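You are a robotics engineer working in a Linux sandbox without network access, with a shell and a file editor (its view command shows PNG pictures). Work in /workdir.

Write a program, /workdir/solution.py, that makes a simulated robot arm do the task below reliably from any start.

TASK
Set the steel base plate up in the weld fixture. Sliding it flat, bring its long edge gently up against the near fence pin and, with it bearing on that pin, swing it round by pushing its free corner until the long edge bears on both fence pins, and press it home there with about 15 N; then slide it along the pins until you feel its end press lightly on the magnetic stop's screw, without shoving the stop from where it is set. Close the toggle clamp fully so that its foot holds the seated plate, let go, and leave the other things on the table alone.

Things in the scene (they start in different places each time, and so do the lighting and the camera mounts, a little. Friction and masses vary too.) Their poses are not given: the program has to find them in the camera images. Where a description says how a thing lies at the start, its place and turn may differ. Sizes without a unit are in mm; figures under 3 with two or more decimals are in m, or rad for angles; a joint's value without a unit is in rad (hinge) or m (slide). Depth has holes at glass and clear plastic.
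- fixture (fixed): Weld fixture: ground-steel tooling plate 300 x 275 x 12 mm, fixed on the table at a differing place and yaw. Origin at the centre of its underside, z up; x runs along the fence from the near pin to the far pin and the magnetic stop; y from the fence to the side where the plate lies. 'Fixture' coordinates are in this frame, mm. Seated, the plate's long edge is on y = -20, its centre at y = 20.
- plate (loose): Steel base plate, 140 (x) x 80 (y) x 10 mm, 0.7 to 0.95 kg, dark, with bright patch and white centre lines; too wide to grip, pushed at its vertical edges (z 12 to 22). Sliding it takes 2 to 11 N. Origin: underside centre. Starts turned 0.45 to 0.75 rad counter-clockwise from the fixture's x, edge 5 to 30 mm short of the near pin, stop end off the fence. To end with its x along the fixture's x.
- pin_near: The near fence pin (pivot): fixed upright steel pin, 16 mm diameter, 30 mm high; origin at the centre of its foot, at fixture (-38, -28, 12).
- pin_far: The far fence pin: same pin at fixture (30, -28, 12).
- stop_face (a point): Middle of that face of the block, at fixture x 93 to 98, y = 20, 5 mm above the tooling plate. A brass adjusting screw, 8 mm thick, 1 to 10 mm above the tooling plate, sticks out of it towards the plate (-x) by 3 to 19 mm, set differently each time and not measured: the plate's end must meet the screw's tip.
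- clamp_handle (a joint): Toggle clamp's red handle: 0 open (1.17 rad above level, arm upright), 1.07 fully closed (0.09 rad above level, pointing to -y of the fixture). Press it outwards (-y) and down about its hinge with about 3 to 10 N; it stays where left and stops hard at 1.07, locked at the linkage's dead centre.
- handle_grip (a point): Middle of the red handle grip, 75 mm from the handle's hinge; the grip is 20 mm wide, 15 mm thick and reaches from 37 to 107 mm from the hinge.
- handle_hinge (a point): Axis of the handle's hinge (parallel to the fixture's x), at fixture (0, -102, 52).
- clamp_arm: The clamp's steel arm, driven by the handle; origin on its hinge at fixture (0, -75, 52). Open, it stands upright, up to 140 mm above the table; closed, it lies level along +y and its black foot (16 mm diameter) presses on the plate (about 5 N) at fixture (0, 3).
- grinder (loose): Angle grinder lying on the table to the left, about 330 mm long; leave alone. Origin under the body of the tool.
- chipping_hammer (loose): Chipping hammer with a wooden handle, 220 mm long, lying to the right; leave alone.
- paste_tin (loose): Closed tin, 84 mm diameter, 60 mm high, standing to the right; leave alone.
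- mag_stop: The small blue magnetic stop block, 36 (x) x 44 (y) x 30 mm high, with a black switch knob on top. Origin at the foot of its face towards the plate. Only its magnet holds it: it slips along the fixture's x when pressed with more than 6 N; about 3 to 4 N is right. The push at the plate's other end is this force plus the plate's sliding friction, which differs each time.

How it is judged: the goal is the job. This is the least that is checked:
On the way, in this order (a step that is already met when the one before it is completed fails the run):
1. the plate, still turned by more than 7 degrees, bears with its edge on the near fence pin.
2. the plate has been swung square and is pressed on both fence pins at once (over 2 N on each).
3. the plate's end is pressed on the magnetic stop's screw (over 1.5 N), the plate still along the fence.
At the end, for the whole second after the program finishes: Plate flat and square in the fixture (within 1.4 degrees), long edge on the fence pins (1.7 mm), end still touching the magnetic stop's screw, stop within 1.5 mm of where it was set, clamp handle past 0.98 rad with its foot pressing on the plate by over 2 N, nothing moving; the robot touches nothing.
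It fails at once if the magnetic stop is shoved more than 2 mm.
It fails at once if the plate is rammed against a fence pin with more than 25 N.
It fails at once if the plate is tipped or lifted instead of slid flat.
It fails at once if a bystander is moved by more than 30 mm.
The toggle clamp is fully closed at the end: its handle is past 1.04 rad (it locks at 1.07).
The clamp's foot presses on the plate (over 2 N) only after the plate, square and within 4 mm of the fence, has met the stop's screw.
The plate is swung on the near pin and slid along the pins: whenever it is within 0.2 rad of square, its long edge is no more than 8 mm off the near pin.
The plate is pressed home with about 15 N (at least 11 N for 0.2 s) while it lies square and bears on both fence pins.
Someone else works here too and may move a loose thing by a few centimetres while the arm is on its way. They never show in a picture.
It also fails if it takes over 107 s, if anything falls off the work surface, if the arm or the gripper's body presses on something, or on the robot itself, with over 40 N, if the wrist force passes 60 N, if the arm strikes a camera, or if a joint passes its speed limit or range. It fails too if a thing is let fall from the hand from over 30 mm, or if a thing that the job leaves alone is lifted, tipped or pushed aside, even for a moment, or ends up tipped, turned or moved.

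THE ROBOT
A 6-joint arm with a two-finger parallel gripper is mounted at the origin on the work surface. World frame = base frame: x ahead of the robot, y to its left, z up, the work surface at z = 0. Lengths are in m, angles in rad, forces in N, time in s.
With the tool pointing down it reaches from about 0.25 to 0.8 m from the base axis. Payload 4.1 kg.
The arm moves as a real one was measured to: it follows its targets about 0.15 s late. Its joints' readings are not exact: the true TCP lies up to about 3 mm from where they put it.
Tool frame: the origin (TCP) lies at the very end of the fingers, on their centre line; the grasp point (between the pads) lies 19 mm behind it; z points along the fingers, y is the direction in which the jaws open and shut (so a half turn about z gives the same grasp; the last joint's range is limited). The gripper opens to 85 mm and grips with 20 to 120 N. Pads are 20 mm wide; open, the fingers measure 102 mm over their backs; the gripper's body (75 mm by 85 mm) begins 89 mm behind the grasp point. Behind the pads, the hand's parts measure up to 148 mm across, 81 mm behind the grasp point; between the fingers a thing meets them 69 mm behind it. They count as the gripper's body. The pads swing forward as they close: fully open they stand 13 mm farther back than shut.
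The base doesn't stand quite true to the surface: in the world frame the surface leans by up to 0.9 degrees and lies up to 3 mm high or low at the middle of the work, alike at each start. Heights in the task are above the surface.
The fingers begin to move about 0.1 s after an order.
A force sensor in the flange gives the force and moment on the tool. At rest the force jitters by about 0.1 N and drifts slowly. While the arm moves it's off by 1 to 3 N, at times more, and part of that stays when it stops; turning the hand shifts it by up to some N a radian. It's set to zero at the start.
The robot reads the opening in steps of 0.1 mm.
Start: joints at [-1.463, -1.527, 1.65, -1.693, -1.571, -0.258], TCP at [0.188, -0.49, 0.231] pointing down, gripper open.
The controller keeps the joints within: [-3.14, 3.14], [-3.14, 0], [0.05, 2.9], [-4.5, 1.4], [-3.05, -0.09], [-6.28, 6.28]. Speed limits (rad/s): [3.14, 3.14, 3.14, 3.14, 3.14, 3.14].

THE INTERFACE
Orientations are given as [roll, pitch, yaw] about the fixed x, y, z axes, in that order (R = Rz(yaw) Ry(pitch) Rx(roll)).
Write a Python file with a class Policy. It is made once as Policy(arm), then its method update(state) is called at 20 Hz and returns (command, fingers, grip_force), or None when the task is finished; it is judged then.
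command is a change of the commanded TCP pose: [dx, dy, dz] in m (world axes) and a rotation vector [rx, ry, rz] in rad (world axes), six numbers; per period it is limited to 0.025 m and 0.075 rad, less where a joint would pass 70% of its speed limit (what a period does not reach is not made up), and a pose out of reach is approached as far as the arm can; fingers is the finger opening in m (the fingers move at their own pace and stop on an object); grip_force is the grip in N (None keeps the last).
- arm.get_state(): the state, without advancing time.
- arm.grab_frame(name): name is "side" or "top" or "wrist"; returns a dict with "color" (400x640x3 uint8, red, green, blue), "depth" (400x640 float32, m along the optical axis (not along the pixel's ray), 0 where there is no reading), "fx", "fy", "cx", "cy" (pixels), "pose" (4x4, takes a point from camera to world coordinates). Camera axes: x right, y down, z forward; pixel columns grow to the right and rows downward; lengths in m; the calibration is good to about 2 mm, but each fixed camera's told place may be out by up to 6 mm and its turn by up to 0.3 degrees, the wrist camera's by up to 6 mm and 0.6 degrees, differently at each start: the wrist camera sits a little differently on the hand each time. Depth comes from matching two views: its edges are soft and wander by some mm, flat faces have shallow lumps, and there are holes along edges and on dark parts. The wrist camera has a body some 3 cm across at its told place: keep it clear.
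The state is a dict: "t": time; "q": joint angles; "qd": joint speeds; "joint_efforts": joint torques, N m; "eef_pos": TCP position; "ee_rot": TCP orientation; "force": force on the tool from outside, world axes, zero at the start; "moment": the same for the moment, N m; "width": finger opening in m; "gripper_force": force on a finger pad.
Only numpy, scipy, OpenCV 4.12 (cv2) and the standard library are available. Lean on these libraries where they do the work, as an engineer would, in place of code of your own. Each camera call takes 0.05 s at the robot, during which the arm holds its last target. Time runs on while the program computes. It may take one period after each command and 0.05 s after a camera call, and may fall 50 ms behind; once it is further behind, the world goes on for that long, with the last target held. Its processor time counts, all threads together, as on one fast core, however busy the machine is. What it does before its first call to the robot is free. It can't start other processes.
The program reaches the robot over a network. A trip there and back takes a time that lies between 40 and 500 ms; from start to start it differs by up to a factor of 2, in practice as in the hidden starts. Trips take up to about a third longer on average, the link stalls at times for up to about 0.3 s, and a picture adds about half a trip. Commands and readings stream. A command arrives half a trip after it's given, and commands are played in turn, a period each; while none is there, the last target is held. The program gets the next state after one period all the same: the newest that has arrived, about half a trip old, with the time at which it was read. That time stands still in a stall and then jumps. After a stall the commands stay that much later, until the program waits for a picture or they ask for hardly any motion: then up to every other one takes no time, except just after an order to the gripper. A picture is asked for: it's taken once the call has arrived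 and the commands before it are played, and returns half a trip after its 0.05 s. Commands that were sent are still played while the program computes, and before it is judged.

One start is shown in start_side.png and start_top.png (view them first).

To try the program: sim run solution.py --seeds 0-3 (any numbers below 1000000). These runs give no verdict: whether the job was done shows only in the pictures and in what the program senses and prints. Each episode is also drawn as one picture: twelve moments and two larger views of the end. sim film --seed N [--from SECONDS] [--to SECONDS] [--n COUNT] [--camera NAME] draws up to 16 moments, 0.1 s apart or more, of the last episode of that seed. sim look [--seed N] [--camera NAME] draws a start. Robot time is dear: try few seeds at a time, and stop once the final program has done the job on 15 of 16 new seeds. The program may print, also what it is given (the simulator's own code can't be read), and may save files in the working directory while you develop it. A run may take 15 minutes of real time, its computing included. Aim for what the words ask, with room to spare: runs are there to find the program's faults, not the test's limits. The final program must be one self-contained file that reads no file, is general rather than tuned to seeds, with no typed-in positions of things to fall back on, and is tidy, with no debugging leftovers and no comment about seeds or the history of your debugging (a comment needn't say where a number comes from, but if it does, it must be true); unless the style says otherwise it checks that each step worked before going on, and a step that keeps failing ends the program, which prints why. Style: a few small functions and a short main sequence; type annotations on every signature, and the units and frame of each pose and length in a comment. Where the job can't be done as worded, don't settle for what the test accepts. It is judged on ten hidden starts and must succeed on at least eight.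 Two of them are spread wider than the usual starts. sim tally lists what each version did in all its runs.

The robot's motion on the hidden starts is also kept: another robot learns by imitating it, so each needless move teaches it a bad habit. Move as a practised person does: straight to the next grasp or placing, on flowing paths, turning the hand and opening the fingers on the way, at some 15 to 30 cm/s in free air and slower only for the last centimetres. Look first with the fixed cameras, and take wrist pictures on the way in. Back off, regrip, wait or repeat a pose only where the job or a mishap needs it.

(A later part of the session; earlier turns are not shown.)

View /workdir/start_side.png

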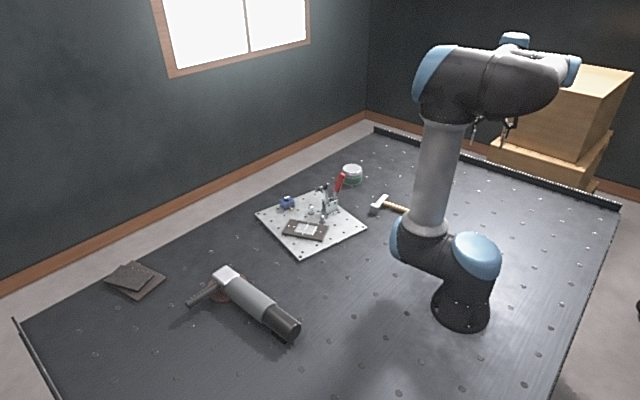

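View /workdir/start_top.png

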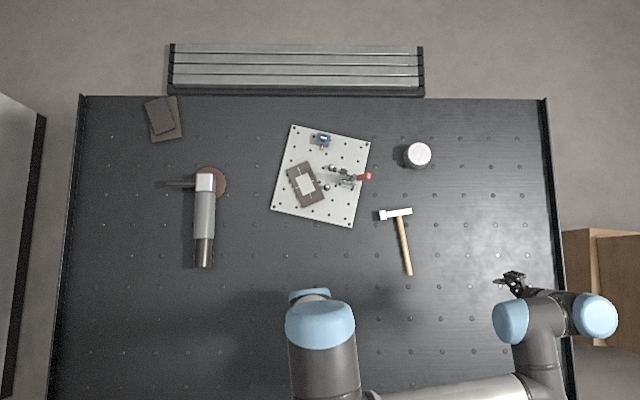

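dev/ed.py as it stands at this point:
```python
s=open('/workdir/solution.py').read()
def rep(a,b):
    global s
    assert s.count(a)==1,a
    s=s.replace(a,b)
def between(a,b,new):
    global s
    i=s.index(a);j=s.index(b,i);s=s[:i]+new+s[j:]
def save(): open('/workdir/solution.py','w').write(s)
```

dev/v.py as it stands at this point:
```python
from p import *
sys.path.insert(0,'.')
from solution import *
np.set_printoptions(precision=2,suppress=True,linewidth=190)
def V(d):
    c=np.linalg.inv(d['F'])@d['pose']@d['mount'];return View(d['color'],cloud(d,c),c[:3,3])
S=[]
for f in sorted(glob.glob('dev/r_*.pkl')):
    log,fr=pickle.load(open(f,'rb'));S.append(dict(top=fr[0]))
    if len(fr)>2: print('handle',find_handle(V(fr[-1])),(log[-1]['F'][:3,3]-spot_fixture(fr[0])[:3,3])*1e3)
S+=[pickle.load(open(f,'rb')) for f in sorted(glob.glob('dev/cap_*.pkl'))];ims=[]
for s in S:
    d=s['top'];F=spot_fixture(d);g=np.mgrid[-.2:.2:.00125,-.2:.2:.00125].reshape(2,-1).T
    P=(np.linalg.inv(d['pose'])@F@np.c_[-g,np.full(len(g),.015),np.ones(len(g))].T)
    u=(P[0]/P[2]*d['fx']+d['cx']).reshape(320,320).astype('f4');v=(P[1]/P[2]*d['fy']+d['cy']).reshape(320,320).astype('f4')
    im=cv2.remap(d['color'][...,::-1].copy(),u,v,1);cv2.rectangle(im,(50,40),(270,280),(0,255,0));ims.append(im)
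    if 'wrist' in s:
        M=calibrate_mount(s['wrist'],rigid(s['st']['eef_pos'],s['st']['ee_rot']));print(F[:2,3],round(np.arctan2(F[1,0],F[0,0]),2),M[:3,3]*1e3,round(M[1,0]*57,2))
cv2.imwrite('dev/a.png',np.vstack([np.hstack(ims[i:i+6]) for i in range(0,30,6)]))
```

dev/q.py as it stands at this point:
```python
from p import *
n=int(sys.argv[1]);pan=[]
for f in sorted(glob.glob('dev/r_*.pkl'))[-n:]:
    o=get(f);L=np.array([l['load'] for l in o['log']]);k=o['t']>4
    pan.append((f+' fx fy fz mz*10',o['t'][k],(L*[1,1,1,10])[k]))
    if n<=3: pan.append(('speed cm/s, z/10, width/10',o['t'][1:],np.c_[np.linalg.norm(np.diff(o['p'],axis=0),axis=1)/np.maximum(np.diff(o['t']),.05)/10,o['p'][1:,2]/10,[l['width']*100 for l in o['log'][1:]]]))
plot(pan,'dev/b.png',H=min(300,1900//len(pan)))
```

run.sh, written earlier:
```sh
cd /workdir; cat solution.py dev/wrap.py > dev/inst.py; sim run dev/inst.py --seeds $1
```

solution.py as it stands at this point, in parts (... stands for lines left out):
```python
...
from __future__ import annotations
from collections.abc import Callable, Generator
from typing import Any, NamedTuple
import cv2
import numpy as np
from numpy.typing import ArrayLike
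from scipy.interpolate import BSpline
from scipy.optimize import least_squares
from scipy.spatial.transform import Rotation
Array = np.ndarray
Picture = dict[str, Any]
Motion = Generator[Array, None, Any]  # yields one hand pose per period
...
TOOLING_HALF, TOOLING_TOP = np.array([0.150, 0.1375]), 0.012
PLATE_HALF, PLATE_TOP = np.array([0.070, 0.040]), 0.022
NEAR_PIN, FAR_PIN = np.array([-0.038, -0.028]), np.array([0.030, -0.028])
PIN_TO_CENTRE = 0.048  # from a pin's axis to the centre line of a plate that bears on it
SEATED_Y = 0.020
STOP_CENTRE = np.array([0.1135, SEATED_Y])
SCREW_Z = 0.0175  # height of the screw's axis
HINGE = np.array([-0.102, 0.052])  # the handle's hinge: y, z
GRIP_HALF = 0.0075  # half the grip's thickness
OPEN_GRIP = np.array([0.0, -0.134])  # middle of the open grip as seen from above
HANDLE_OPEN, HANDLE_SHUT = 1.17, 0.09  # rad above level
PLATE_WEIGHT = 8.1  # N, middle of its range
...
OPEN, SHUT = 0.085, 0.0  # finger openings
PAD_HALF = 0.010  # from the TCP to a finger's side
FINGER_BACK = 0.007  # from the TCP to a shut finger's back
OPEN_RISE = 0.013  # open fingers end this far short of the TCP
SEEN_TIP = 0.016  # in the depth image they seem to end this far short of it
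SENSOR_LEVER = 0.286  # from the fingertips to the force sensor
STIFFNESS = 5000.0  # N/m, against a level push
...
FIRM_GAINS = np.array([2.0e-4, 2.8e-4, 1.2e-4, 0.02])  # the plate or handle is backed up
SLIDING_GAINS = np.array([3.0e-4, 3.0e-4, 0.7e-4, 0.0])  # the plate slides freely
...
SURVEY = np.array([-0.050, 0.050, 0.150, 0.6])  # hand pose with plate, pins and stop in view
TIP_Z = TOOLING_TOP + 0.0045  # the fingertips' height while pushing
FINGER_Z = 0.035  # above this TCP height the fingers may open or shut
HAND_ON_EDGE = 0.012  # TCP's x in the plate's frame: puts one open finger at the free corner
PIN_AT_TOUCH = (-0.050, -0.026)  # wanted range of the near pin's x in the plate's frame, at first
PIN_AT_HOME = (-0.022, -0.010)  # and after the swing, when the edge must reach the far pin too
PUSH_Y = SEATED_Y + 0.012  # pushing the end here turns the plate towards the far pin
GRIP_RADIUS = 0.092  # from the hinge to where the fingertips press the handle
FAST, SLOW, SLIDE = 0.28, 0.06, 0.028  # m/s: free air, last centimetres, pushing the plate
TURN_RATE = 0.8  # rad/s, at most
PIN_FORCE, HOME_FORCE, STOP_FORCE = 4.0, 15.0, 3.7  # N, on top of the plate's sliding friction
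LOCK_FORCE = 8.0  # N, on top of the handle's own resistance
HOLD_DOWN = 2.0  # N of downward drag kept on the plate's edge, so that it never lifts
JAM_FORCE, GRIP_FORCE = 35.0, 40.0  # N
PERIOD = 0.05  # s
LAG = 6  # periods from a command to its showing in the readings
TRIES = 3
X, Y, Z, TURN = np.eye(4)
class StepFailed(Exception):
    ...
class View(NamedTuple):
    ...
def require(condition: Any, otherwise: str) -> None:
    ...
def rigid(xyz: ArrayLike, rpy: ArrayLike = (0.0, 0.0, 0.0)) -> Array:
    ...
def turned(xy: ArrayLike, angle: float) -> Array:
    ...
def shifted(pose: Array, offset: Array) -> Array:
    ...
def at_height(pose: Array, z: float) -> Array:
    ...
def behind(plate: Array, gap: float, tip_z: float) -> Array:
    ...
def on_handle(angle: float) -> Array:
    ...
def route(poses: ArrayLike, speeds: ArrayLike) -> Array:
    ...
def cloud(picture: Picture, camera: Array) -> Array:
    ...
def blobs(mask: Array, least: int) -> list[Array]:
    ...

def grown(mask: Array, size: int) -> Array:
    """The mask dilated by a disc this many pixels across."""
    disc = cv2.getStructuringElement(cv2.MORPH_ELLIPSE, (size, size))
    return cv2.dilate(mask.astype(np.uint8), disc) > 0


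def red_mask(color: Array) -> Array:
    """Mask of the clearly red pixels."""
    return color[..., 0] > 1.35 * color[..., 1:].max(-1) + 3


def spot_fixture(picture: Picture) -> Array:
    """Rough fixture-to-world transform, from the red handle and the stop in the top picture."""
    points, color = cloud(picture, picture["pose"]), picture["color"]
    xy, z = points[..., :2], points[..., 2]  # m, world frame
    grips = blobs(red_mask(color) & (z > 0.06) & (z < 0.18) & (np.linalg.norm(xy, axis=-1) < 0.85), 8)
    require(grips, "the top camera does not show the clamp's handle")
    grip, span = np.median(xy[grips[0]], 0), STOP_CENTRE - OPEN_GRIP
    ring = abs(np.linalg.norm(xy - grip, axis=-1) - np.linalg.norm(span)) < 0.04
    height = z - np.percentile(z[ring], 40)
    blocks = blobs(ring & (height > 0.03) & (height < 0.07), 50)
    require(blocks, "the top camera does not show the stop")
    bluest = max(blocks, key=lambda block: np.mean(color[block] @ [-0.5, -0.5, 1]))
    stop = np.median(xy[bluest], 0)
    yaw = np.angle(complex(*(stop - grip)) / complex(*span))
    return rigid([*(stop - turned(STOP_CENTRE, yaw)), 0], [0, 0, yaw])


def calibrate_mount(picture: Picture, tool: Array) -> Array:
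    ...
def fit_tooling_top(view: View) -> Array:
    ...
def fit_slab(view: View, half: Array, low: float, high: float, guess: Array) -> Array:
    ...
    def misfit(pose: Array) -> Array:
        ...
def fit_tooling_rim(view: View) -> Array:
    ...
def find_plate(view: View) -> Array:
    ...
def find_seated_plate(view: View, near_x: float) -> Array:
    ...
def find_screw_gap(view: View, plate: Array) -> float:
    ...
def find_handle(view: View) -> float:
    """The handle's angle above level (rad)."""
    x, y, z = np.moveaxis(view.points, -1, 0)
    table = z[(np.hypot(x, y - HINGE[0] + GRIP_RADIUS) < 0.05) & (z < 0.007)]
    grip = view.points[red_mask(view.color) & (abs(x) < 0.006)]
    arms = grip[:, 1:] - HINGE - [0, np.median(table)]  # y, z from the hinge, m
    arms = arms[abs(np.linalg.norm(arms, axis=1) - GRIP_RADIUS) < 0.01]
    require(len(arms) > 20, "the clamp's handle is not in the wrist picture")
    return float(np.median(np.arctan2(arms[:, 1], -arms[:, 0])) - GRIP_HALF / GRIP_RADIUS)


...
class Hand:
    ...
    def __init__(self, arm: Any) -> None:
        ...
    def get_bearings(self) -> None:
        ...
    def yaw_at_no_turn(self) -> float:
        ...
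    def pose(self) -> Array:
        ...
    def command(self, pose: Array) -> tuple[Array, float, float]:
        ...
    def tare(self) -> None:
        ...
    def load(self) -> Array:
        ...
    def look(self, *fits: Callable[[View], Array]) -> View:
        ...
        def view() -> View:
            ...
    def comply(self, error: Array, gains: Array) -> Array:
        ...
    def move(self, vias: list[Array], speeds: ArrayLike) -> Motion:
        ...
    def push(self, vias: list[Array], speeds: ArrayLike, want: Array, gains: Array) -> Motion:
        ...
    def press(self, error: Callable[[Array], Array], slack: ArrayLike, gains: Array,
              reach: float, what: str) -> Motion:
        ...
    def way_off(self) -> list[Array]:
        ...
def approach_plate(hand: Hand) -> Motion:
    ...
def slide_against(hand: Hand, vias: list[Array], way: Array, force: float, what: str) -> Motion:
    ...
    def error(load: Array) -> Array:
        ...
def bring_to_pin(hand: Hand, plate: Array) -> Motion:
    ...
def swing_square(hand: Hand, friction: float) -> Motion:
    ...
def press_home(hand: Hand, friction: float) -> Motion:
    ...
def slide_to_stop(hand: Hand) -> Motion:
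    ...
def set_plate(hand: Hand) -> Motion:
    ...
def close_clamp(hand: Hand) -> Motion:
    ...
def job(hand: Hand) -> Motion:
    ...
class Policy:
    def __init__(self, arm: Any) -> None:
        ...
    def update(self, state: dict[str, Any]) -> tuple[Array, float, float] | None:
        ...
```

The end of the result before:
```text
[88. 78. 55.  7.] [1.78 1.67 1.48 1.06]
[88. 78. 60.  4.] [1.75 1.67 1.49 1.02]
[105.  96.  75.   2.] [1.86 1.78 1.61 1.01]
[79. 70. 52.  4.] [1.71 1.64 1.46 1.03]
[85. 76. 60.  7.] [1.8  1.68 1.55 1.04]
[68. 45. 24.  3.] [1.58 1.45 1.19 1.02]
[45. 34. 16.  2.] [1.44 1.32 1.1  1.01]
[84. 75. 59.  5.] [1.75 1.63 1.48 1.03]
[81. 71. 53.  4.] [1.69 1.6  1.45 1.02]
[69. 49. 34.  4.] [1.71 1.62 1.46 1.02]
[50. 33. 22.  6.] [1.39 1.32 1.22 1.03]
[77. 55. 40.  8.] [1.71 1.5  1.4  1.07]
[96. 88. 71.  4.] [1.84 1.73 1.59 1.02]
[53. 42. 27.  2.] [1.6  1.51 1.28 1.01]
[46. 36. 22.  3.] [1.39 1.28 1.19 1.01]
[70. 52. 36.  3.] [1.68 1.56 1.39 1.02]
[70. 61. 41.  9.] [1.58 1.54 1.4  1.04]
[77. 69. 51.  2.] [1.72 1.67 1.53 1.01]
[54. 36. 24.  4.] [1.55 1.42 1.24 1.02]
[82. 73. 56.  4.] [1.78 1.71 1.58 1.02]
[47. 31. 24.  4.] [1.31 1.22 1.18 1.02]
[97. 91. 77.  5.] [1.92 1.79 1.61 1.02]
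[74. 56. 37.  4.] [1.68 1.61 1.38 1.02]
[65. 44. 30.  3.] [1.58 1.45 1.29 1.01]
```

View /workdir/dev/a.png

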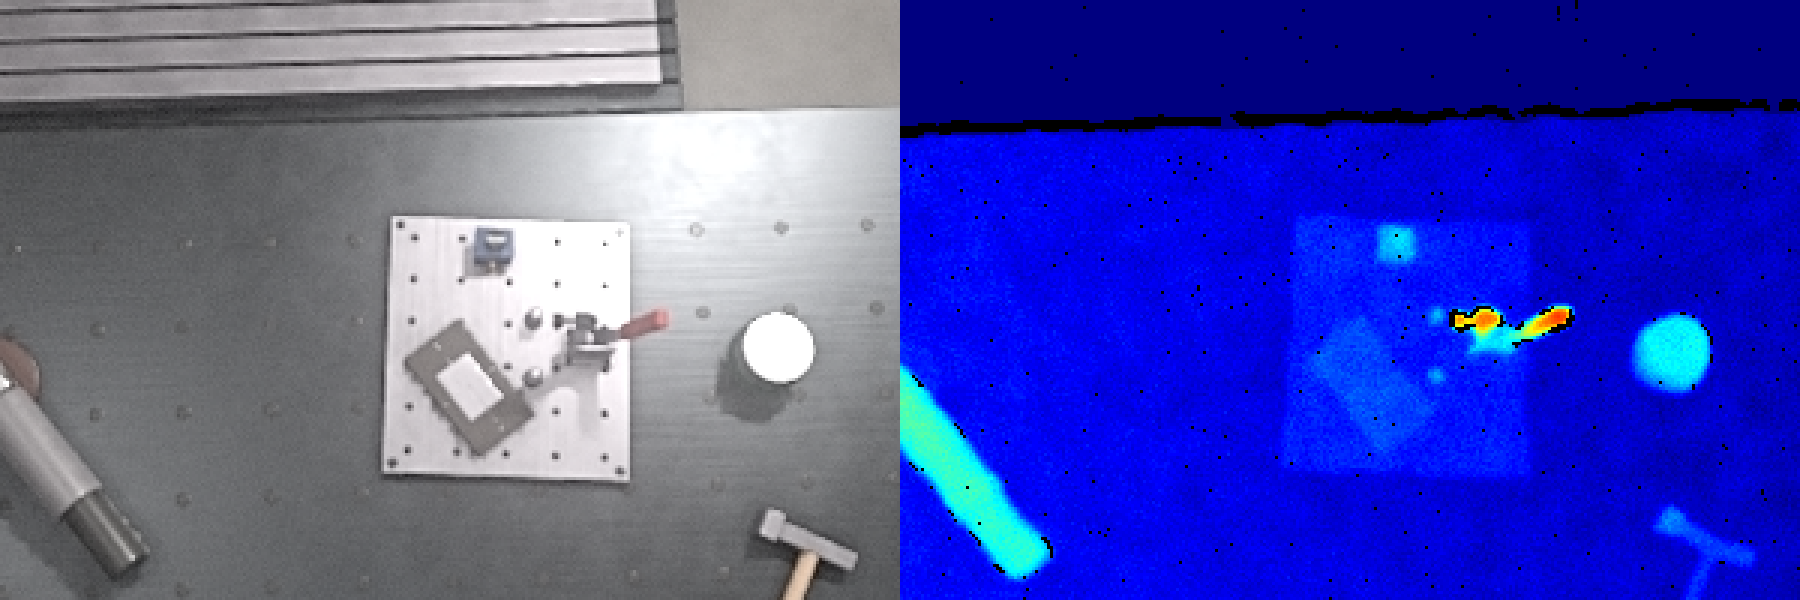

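```bash
cd /workdir; python3 - <<'E'
import sys;sys.path.insert(0,'dev')
from ed import *
between("def red_mask(","def spot_fixture",'''def reddest(color: Array, within: Array) -> Array:
    """Mask of the reddest pixels within a mask, however pale the lighting makes them."""
    red, green, blue = cv2.split(cv2.blur(color, (3, 3)).astype(np.int16))
    redness = (red - np.maximum(green, blue)) * within
    return redness > max(0.35 * redness.max(), 8)


''')
rep("""    grips = blobs(red_mask(color) & (z > 0.06) & (z < 0.18) & (np.linalg.norm(xy, axis=-1) < 0.85), 8)
""","""    raised = (z > 0.07) & (z < 0.18) & (np.linalg.norm(xy, axis=-1) < 0.8)
    grips = blobs(reddest(color, raised), 8)
""")
rep("red_mask(view.color) & (abs(x) < 0.006)","reddest(view.color, (abs(x) < 0.006) & (z > HINGE[1]))")
save()
E
python3 dev/v.py
```

View /workdir/dev/a.png

```text
handle 0.08437885284978366 [5.11 5.28 0.99]
handle 0.0879223421751934 [2.94 0.87 0.15]
handle 0.08822371002834775 [5.22 3.69 1.48]
[0.53 0.01] 0.03 [-1.66 -1.3   3.74] -0.13
[0.6 0. ] -0.26 [-3.12 -4.48  0.84] 0.13
[ 0.56 -0.02] 0.22 [ 2.66 -3.7   1.49] 0.1
[0.54 0.01] -0.22 [-2.77 -4.86 -2.41] -0.32
[ 0.49 -0.07] 0.13 [-3.69 -1.42  1.96] 0.21
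[0.47 0.05] -0.25 [-3.02 -5.51 -1.87] 0.21
[0.58 0.12] -0.15 [-1.26 -0.43  5.19] -0.26
[ 0.53 -0.02] -0.18 [ 2.57 -3.66 -3.  ] 0.16
[0.47 0.04] -0.12 [-4.67 -1.71  3.03] -0.07
[0.49 0.06] 0.17 [-2.83 -3.8   1.55] -0.01
[0.54 0.03] -0.23 [ 4.04 -1.82  5.4 ] 0.04
[ 0.57 -0.14] -0.05 [-0.58 -5.07  2.79] -0.1
[ 0.55 -0.12] -0.07 [-1.01  1.5   6.48] -0.51
[0.53 0.02] -0.23 [-2.61 -5.17  4.31] -0.37
[0.55 0.13] -0.21 [ 0.93 -2.34  0.66] -0.62
[ 0.54 -0.08] 0.01 [-1.52 -1.7   4.06] 0.05
[ 0.61 -0.02] -0.22 [-1.82  0.64  2.32] -0.03
[ 0.56 -0.03] 0.07 [-1.81 -2.34 -1.69] 0.39
[0.61 0.07] -0.2 [-2.68 -3.55  5.31] -0.56
[ 0.6  -0.12] 0.0 [3.54 3.63 1.01] 0.41
[ 0.55 -0.18] -0.05 [ 2.63 -3.68  0.38] 0.32
[ 0.6  -0.11] 0.08 [-0.39 -5.9   0.23] -0.14
[0.48 0.05] -0.12 [-5.33 -0.07 -1.2 ] -0.17
[ 0.57 -0.03] -0.22 [ 1.01  2.39 -0.4 ] -0.12
```

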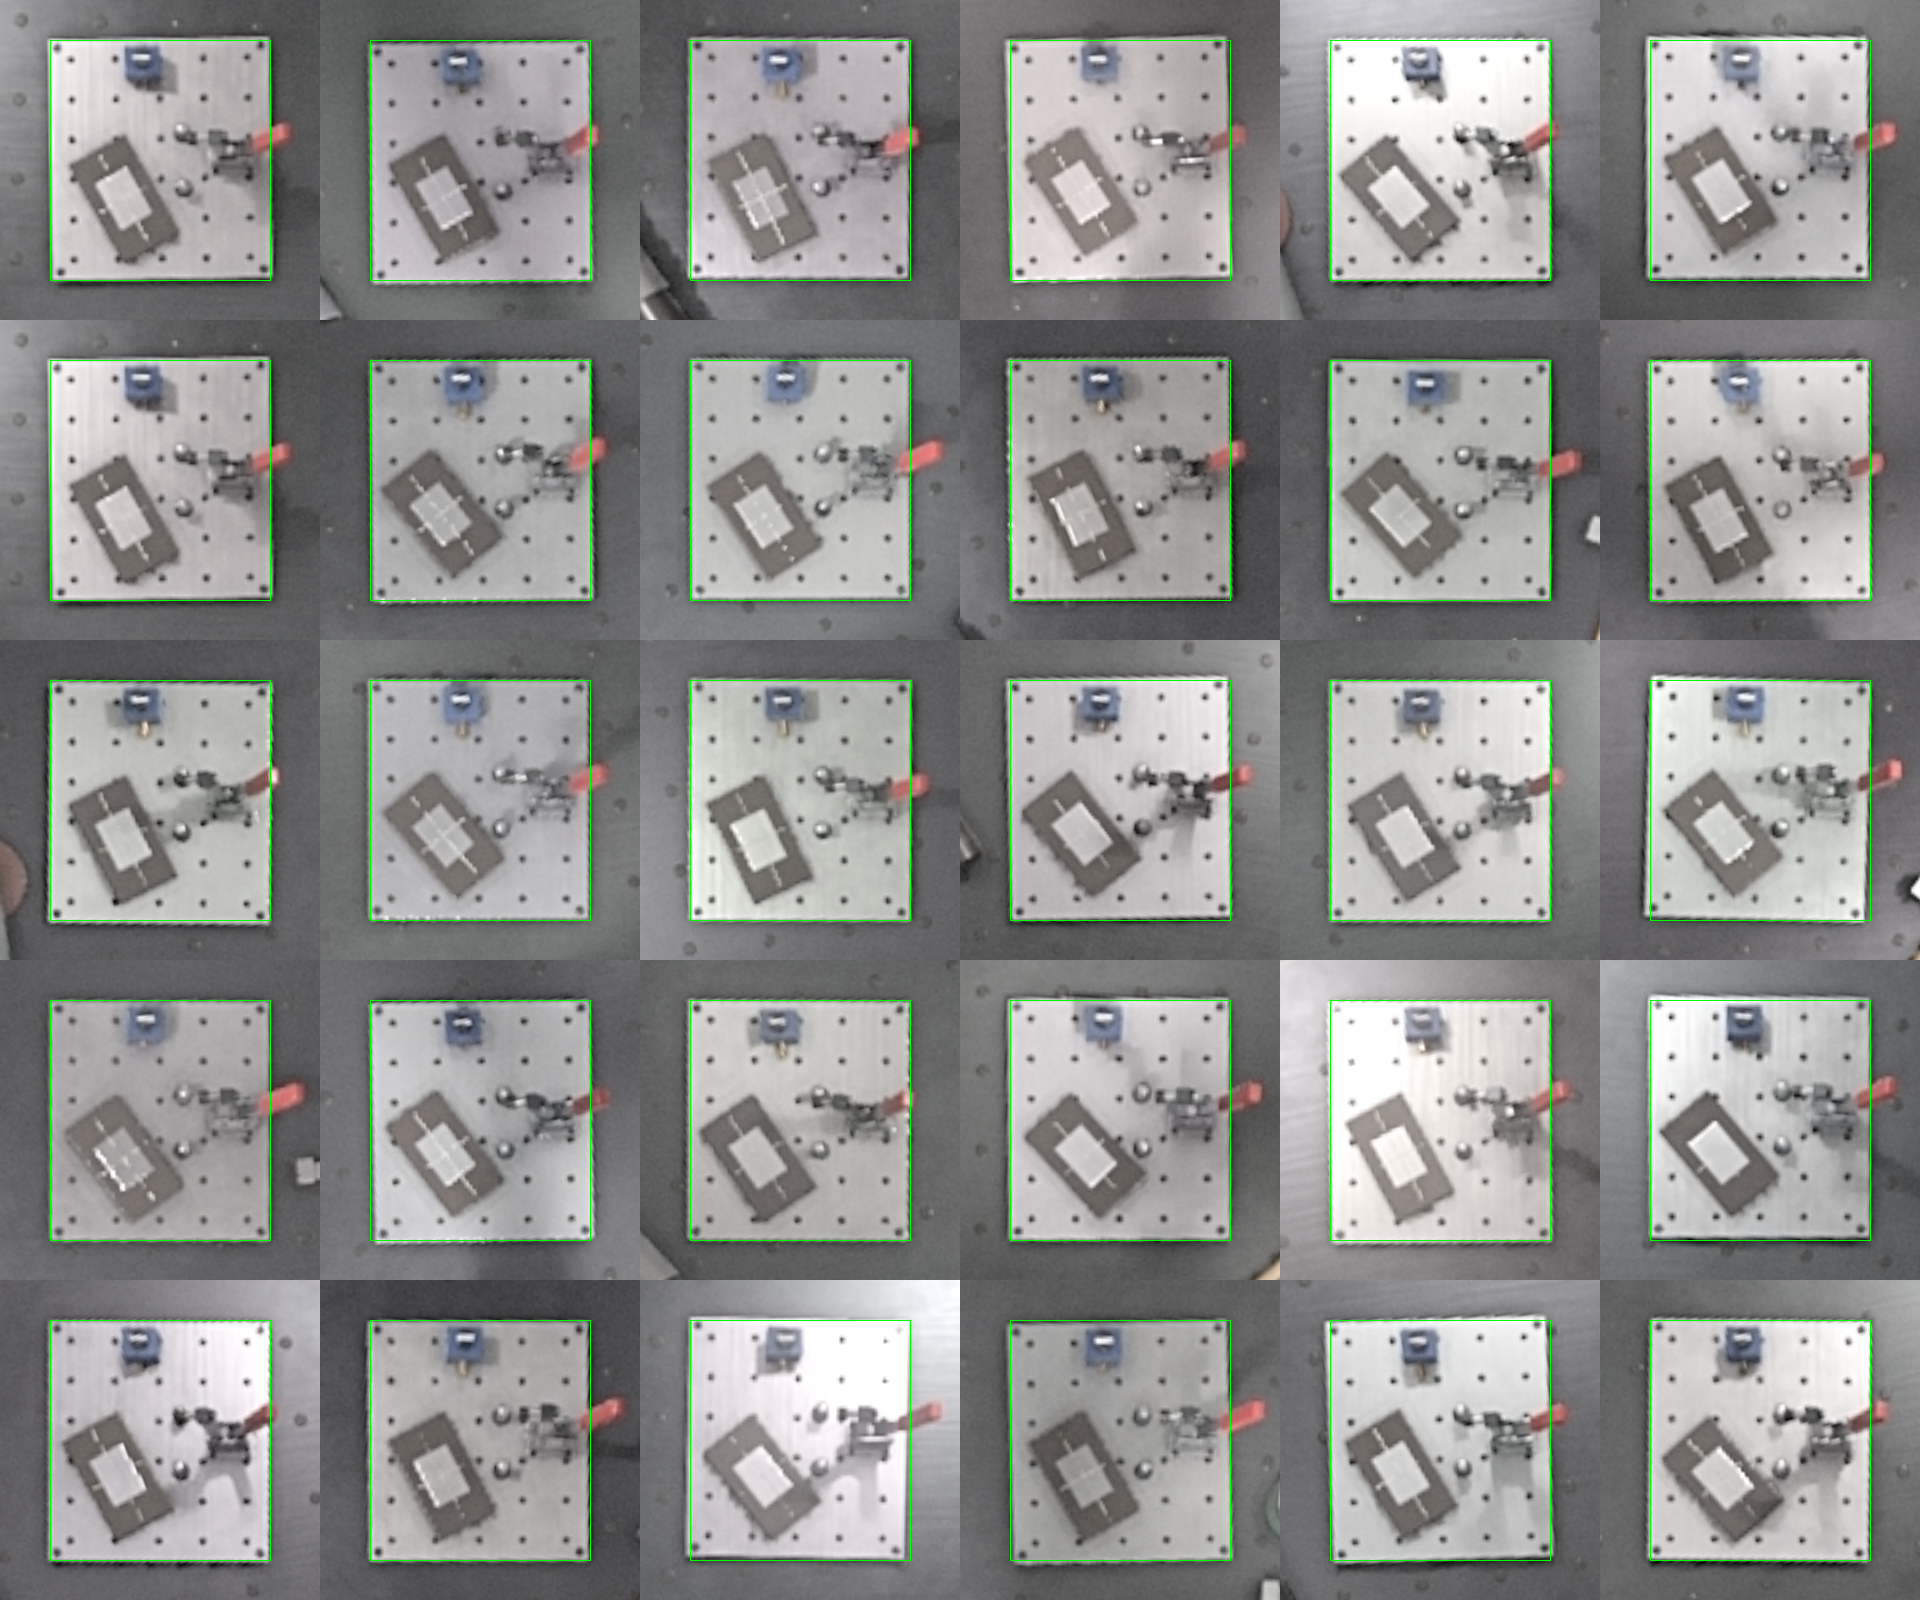

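```bash
cd /workdir; mv dev/r_*.pkl dev/old; sh dev/run.sh 6-11; python3 dev/q.py 6
```

View /workdir/dev/b.png

```text
seed 6: ran (28.84 s, 0.07 s of it while the program computed)
  peaks (forces smoothed over 0.04 s; joint_speed as a share of its limit): {'wrist_N': 19.26, 'joint_speed': 0.26}
  printed:
     fix [3.85 4.12] 1.90 plate [-42.21  47.95  31.52] pin [-36.12 -66.94]
     fix [1.25 0.  ] -0.01 plate [-42.73  48.28  31.4 ] pin [-35.7  -67.58]
     the near pin: t 6.6 +1.7s e0 [-0.   -7.47 -2.   -0.  ] load [ 0.27 -8.23 -3.85  0.15] crept [ 0.92 -1.5   0.07  0.  ] at [-48.04  80.02   3.47  31.4 ]
     the fence: t 10.5 +1.3s e0 [  0.   -19.33  -2.    -0.13] load [ -1.03 -19.39  -2.35  -0.04] crept [ 0.39 -1.93 -0.1  -0.26] at [-3.61 66.94  2.99 -0.26]
     seated [-15.53  19.47   0.19]
     gap 35.62
     seated [-16.15  20.39   0.15]
     the stop's screw: t 16.2 +3.0s e0 [ 7.56  0.   -2.    0.  ] load [ 9.55 -0.39 -5.18 -0.01] crept [2.79 0.   0.17 0.  ] at [-55.94  32.    16.66   0.  ]
     seated [20.46 20.23 -0.27]
     the handle's hard stop: t 23.6 +3.0s e0 [-0.   -0.   -9.29 -0.  ] load [ 2.41  0.12 -8.15  0.02] crept [ 0.  -0.  -3.7  0. ] at [   0.   -182.53   66.31    0.  ]
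     handle 0.087
    Done: the plate is seated and clamped.
     id 218951138 mount [-3.25 -2.11  3.72] fixture [469.72  52.77   1.36] -2.950027917562238
seed 7: ran (27.83 s)
  peaks (forces smoothed over 0.04 s; joint_speed as a share of its limit): {'wrist_N': 19.18, 'joint_speed': 0.23}
  printed:
     fix [1.96 3.47] 0.48 plate [-49.35  50.08  39.9 ] pin [-41.37 -67.18]
     fix [1.23 0.06] 0.00 plate [-49.9   50.49  39.82] pin [-41.12 -67.9 ]
     the near pin: t 7.2 +1.9s e0 [-0.   -6.78 -2.   -0.  ] load [ 0.4  -6.89 -2.84  0.15] crept [ 1.36 -1.63  0.    0.  ] at [-59.37  80.58   3.32  39.82]
     the fence: t 11.7 +0.9s e0 [  0.   -18.46  -2.    -0.13] load [ -1.4  -17.51   0.57  -0.19] crept [ 0.14 -1.93 -0.19 -0.01] at [-3.86 66.99  2.93 -0.01]
     seated [-15.82  20.06   0.04]
     gap 31.29
     seated [-16.17  20.53   0.06]
     the stop's screw: t 17.0 +2.4s e0 [ 6.68  0.   -2.    0.  ] load [ 7.8  -0.05 -4.38  0.02] crept [2.42 0.   0.06 0.  ] at [-60.66  32.    16.46   0.  ]
     seated [15.71 20.46 -0.06]
     the handle's hard stop: t 23.9 +1.6s e0 [-0.  -0.  -8.8 -0. ] load [ 2.19 -0.49 -8.06  0.02] crept [-0.   -0.   -1.85  0.  ] at [  -0.   -182.53   68.16    0.  ]
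     handle 0.089
    Done: the plate is seated and clamped.
     id 218951595 mount [ 0.77 -1.67  3.03] fixture [560.18 120.48   0.79] -7.59164042038482
seed 8: ran (29.46 s)
  peaks (forces smoothed over 0.04 s; joint_speed as a share of its limit): {'wrist_N': 20.49, 'joint_speed': 0.22}
  printed:
     fix [5.73 7.29] 0.74 plate [-43.71  45.79  32.51] pin [-34.84 -65.3 ]
     fix [1.77 0.71] 0.01 plate [-44.16  46.28  32.21] pin [-34.37 -66.14]
     the near pin: t 6.9 +1.5s e0 [-0.   -7.17 -2.   -0.  ] load [ 0.73 -8.13 -4.96  0.13] crept [ 0.84 -1.34  0.07  0.  ] at [-50.79  79.31   3.42  32.21]
     the fence: t 10.6 +1.3s e0 [  0.   -18.96  -2.    -0.13] load [ -0.61 -20.24  -3.2   -0.04] crept [ 0.01 -1.92  0.17 -0.1 ] at [-3.99 67.51  3.56 -0.1 ]
     seated [-15.74  20.01   0.01]
     gap 27.50
     seated [-16.64  20.41   0.06]
     the stop's screw: t 16.1 +3.7s e0 [ 7.27  0.   -2.    0.  ] load [ 9.22 -0.73 -5.49 -0.03] crept [ 3.62 -0.    0.15  0.  ] at [-63.72  32.    16.56   0.  ]
     seated [12.04 20.6   0.04]
     the handle's hard stop: t 24.2 +2.9s e0 [-0.   -0.   -8.89 -0.  ] load [ 1.81 -0.8  -7.62  0.01] crept [ 0.    0.   -3.32  0.  ] at [   0.   -182.53   66.69    0.  ]
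     handle 0.088
    Done: the plate is seated and clamped.
     id 218952001 mount [ 0.27 -2.93  2.1 ] fixture [525.65   3.3   -0.54] 8.683062222241361
seed 9: ran (30.98 s)
  peaks (forces smoothed over 0.04 s; joint_speed as a share of its limit): {'wrist_N': 24.7, 'joint_speed': 0.23}
  printed:
     fix [-4.16 -4.15] 0.64 plate [-44.6   50.14  41.51] pin [-46.84 -62.89]
     fix [1.04 1.04] 0.10 plate [-45.28  50.69  41.49] pin [-46.67 -63.77]
     the near pin: t 6.2 +2.3s e0 [-0.   -9.54 -2.   -0.  ] load [  0.77 -13.27  -6.52   0.15] crept [ 1.45 -1.64  0.18  0.  ] at [-58.32  83.54   3.73  41.49]
     the fence: t 11.1 +0.7s e0 [  0.   -21.91  -2.    -0.15] load [  1.06 -20.42  -8.98  -0.08] crept [ 0.33 -1.7   0.05  0.08] at [-3.67 67.34  3.04  0.08]
     seated [-15.4   19.82  -0.01]
     gap 28.10
     seated [-15.97  19.71   0.04]
     the stop's screw: t 16.1 +4.0s e0 [10.04  0.   -2.    0.  ] load [13.73 -1.8  -5.22 -0.03] crept [3.64 0.   0.17 0.  ] at [-62.43  32.    16.97   0.  ]
     seated [12.78 19.82 -0.17]
     the handle's hard stop: t 24.4 +4.2s e0 [-0.  -0.  -9.3 -0. ] load [ 1.71 -0.36 -8.07  0.  ] crept [-0.   -0.   -4.95  0.  ] at [  -0.   -182.53   65.06    0.  ]
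     handle 0.092
    Done: the plate is seated and clamped.
     id 218952593 mount [-3.69 -1.42  1.96] fixture [485.11 -72.6   -0.87] 8.32819088929054
seed 10: ran (29.01 s)
  peaks (forces smoothed over 0.04 s; joint_speed as a share of its limit): {'wrist_N': 22.53, 'joint_speed': 0.22}
  printed:
     fix [7.48 1.63] 0.57 plate [-46.95  43.34  40.32] pin [-39.33 -60.18]
     fix [0.25 0.21] 0.01 plate [-47.23  43.46  40.32] pin [-39.2  -60.46]
     the near pin: t 6.5 +2.3s e0 [-0.   -8.99 -2.   -0.  ] load [  0.72 -11.36  -5.32   0.2 ] crept [ 1.67 -1.97  0.19  0.  ] at [-61.47  78.8    3.59  40.32]
     the fence: t 11.5 +1.4s e0 [  0.   -21.22  -2.    -0.14] load [ -1.07 -22.49  -2.88  -0.04] crept [ 0.49 -1.95  0.03 -0.13] at [-3.51 66.44  2.79 -0.13]
     seated [-15.02  19.25   0.06]
     gap 21.12
     seated [-15.22  20.11   0.19]
     the stop's screw: t 16.9 +3.2s e0 [ 9.1  0.  -2.   0. ] load [12.63 -0.79 -6.03 -0.03] crept [2.96 0.   0.15 0.  ] at [-69.33  32.    16.75   0.  ]
     seated [ 6.76 20.04  0.05]
     the handle's hard stop: t 24.6 +2.1s e0 [-0.   -0.   -9.08 -0.  ] load [ 2.83 -0.98 -7.62  0.04] crept [-0.   -0.   -2.49  0.  ] at [  -0.   -182.53   67.52    0.  ]
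     handle 0.089
    Done: the plate is seated and clamped.
     id 219016268 mount [ 2.57 -3.66 -3.  ] fixture [536.51 -23.23  -0.85] -9.640889170249466
seed 11: ran (28.89 s)
  peaks (forces smoothed over 0.04 s; joint_speed as a share of its limit): {'wrist_N': 21.19, 'joint_speed': 0.25}
  printed:
     fix [6.58 1.43] 0.71 plate [-50.62  50.17  27.97] pin [-25.51 -74.96]
     fix [1.48 0.94] 0.06 plate [-50.99  50.67  28.2 ] pin [-25.72 -75.47]
     the near pin: t 7.2 +2.0s e0 [-0.   -7.94 -2.   -0.  ] load [ 0.38 -8.38 -2.92  0.14] crept [ 1.06 -1.98  0.01  0.  ] at [-50.31  75.4    3.33  28.2 ]
     the fence: t 11.2 +0.8s e0 [  0.   -19.91  -2.    -0.25] load [ -1.05 -18.43  -0.44  -0.34] crept [ 0.2  -1.66 -0.14  0.1 ] at [-9.64 67.54  2.96  0.1 ]
     seated [-21.22  20.11  -0.02]
     gap 35.33
     seated [-21.74  19.99   0.08]
     the stop's screw: t 16.4 +3.4s e0 [ 7.94  0.   -2.    0.  ] load [10.63 -0.64 -5.86 -0.02] crept [ 3.1  -0.    0.25  0.  ] at [-61.51  32.    16.84   0.  ]
     seated [14.38 20.53  0.39]
     the handle's hard stop: t 24.3 +2.2s e0 [-0.   -0.   -8.79 -0.  ] load [ 1.72 -0.1  -7.41  0.02] crept [-0.    0.   -2.66  0.  ] at [  -0.   -182.53   67.35    0.  ]
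     handle 0.093
    Done: the plate is seated and clamped.
     id 219019247 mount [-3.02 -5.51 -1.87] fixture [474.23  52.31  -0.88] -13.363299798508152
seed 6 drawn, picture: /workdir/pics/film_49_6.png
seed 7 drawn, picture: /workdir/pics/film_49_7.png
seed 8 drawn, picture: /workdir/pics/film_49_8.png
seed 9 drawn, picture: /workdir/pics/film_49_9.png
seed 10 drawn, picture: /workdir/pics/film_49_10.png
seed 11 drawn, picture: /workdir/pics/film_49_11.png
6 run
```

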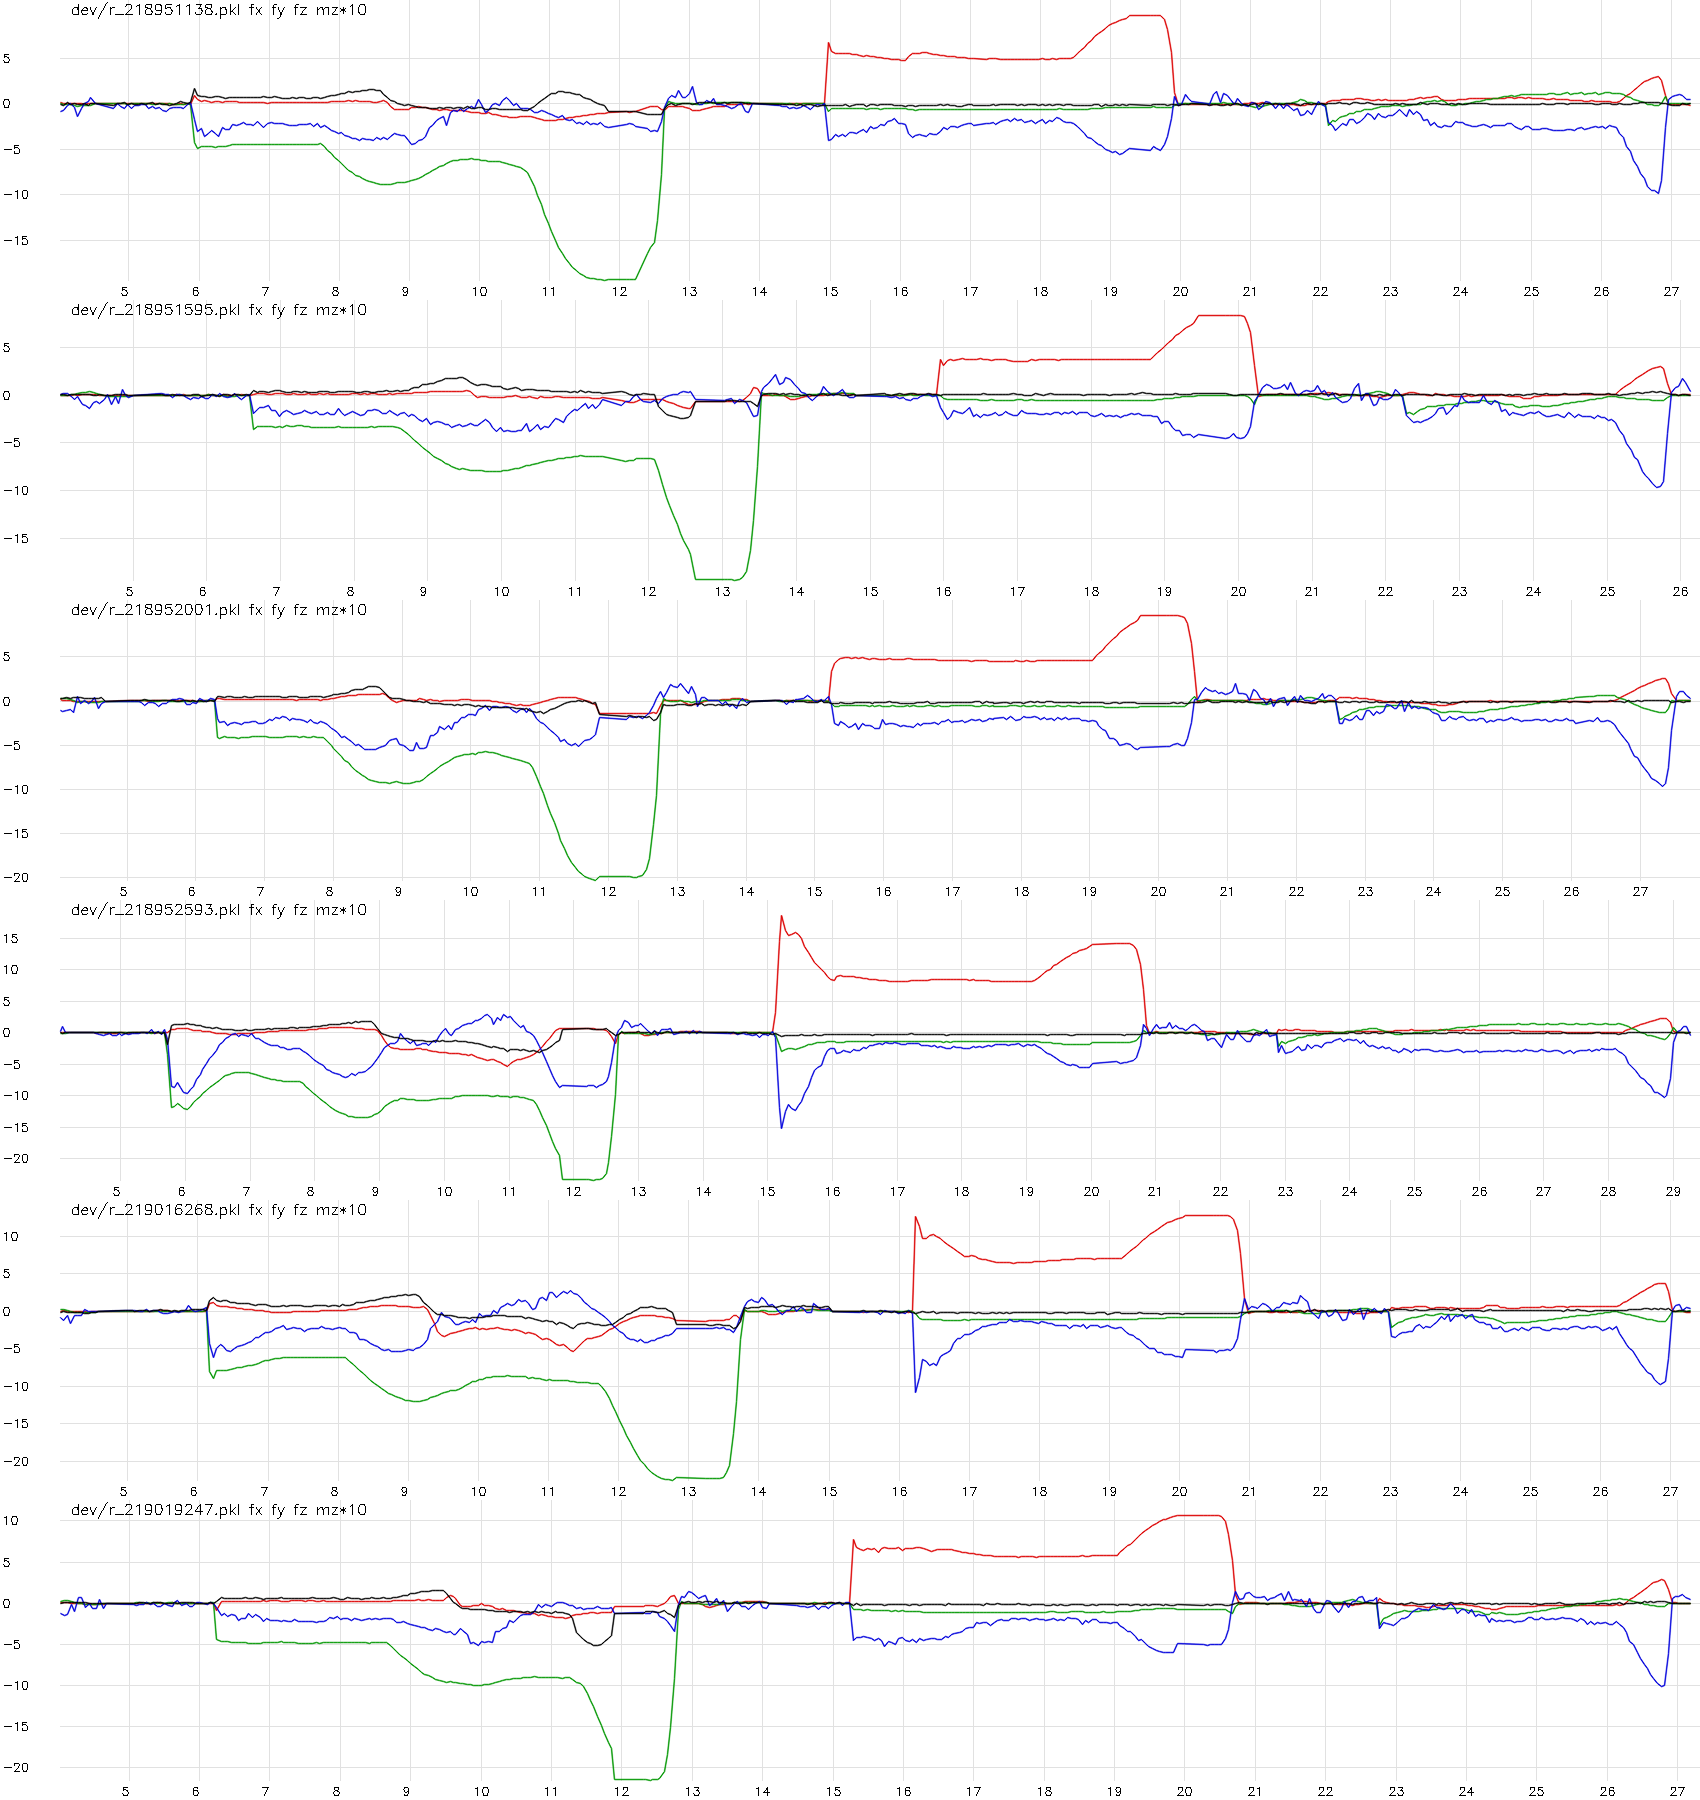

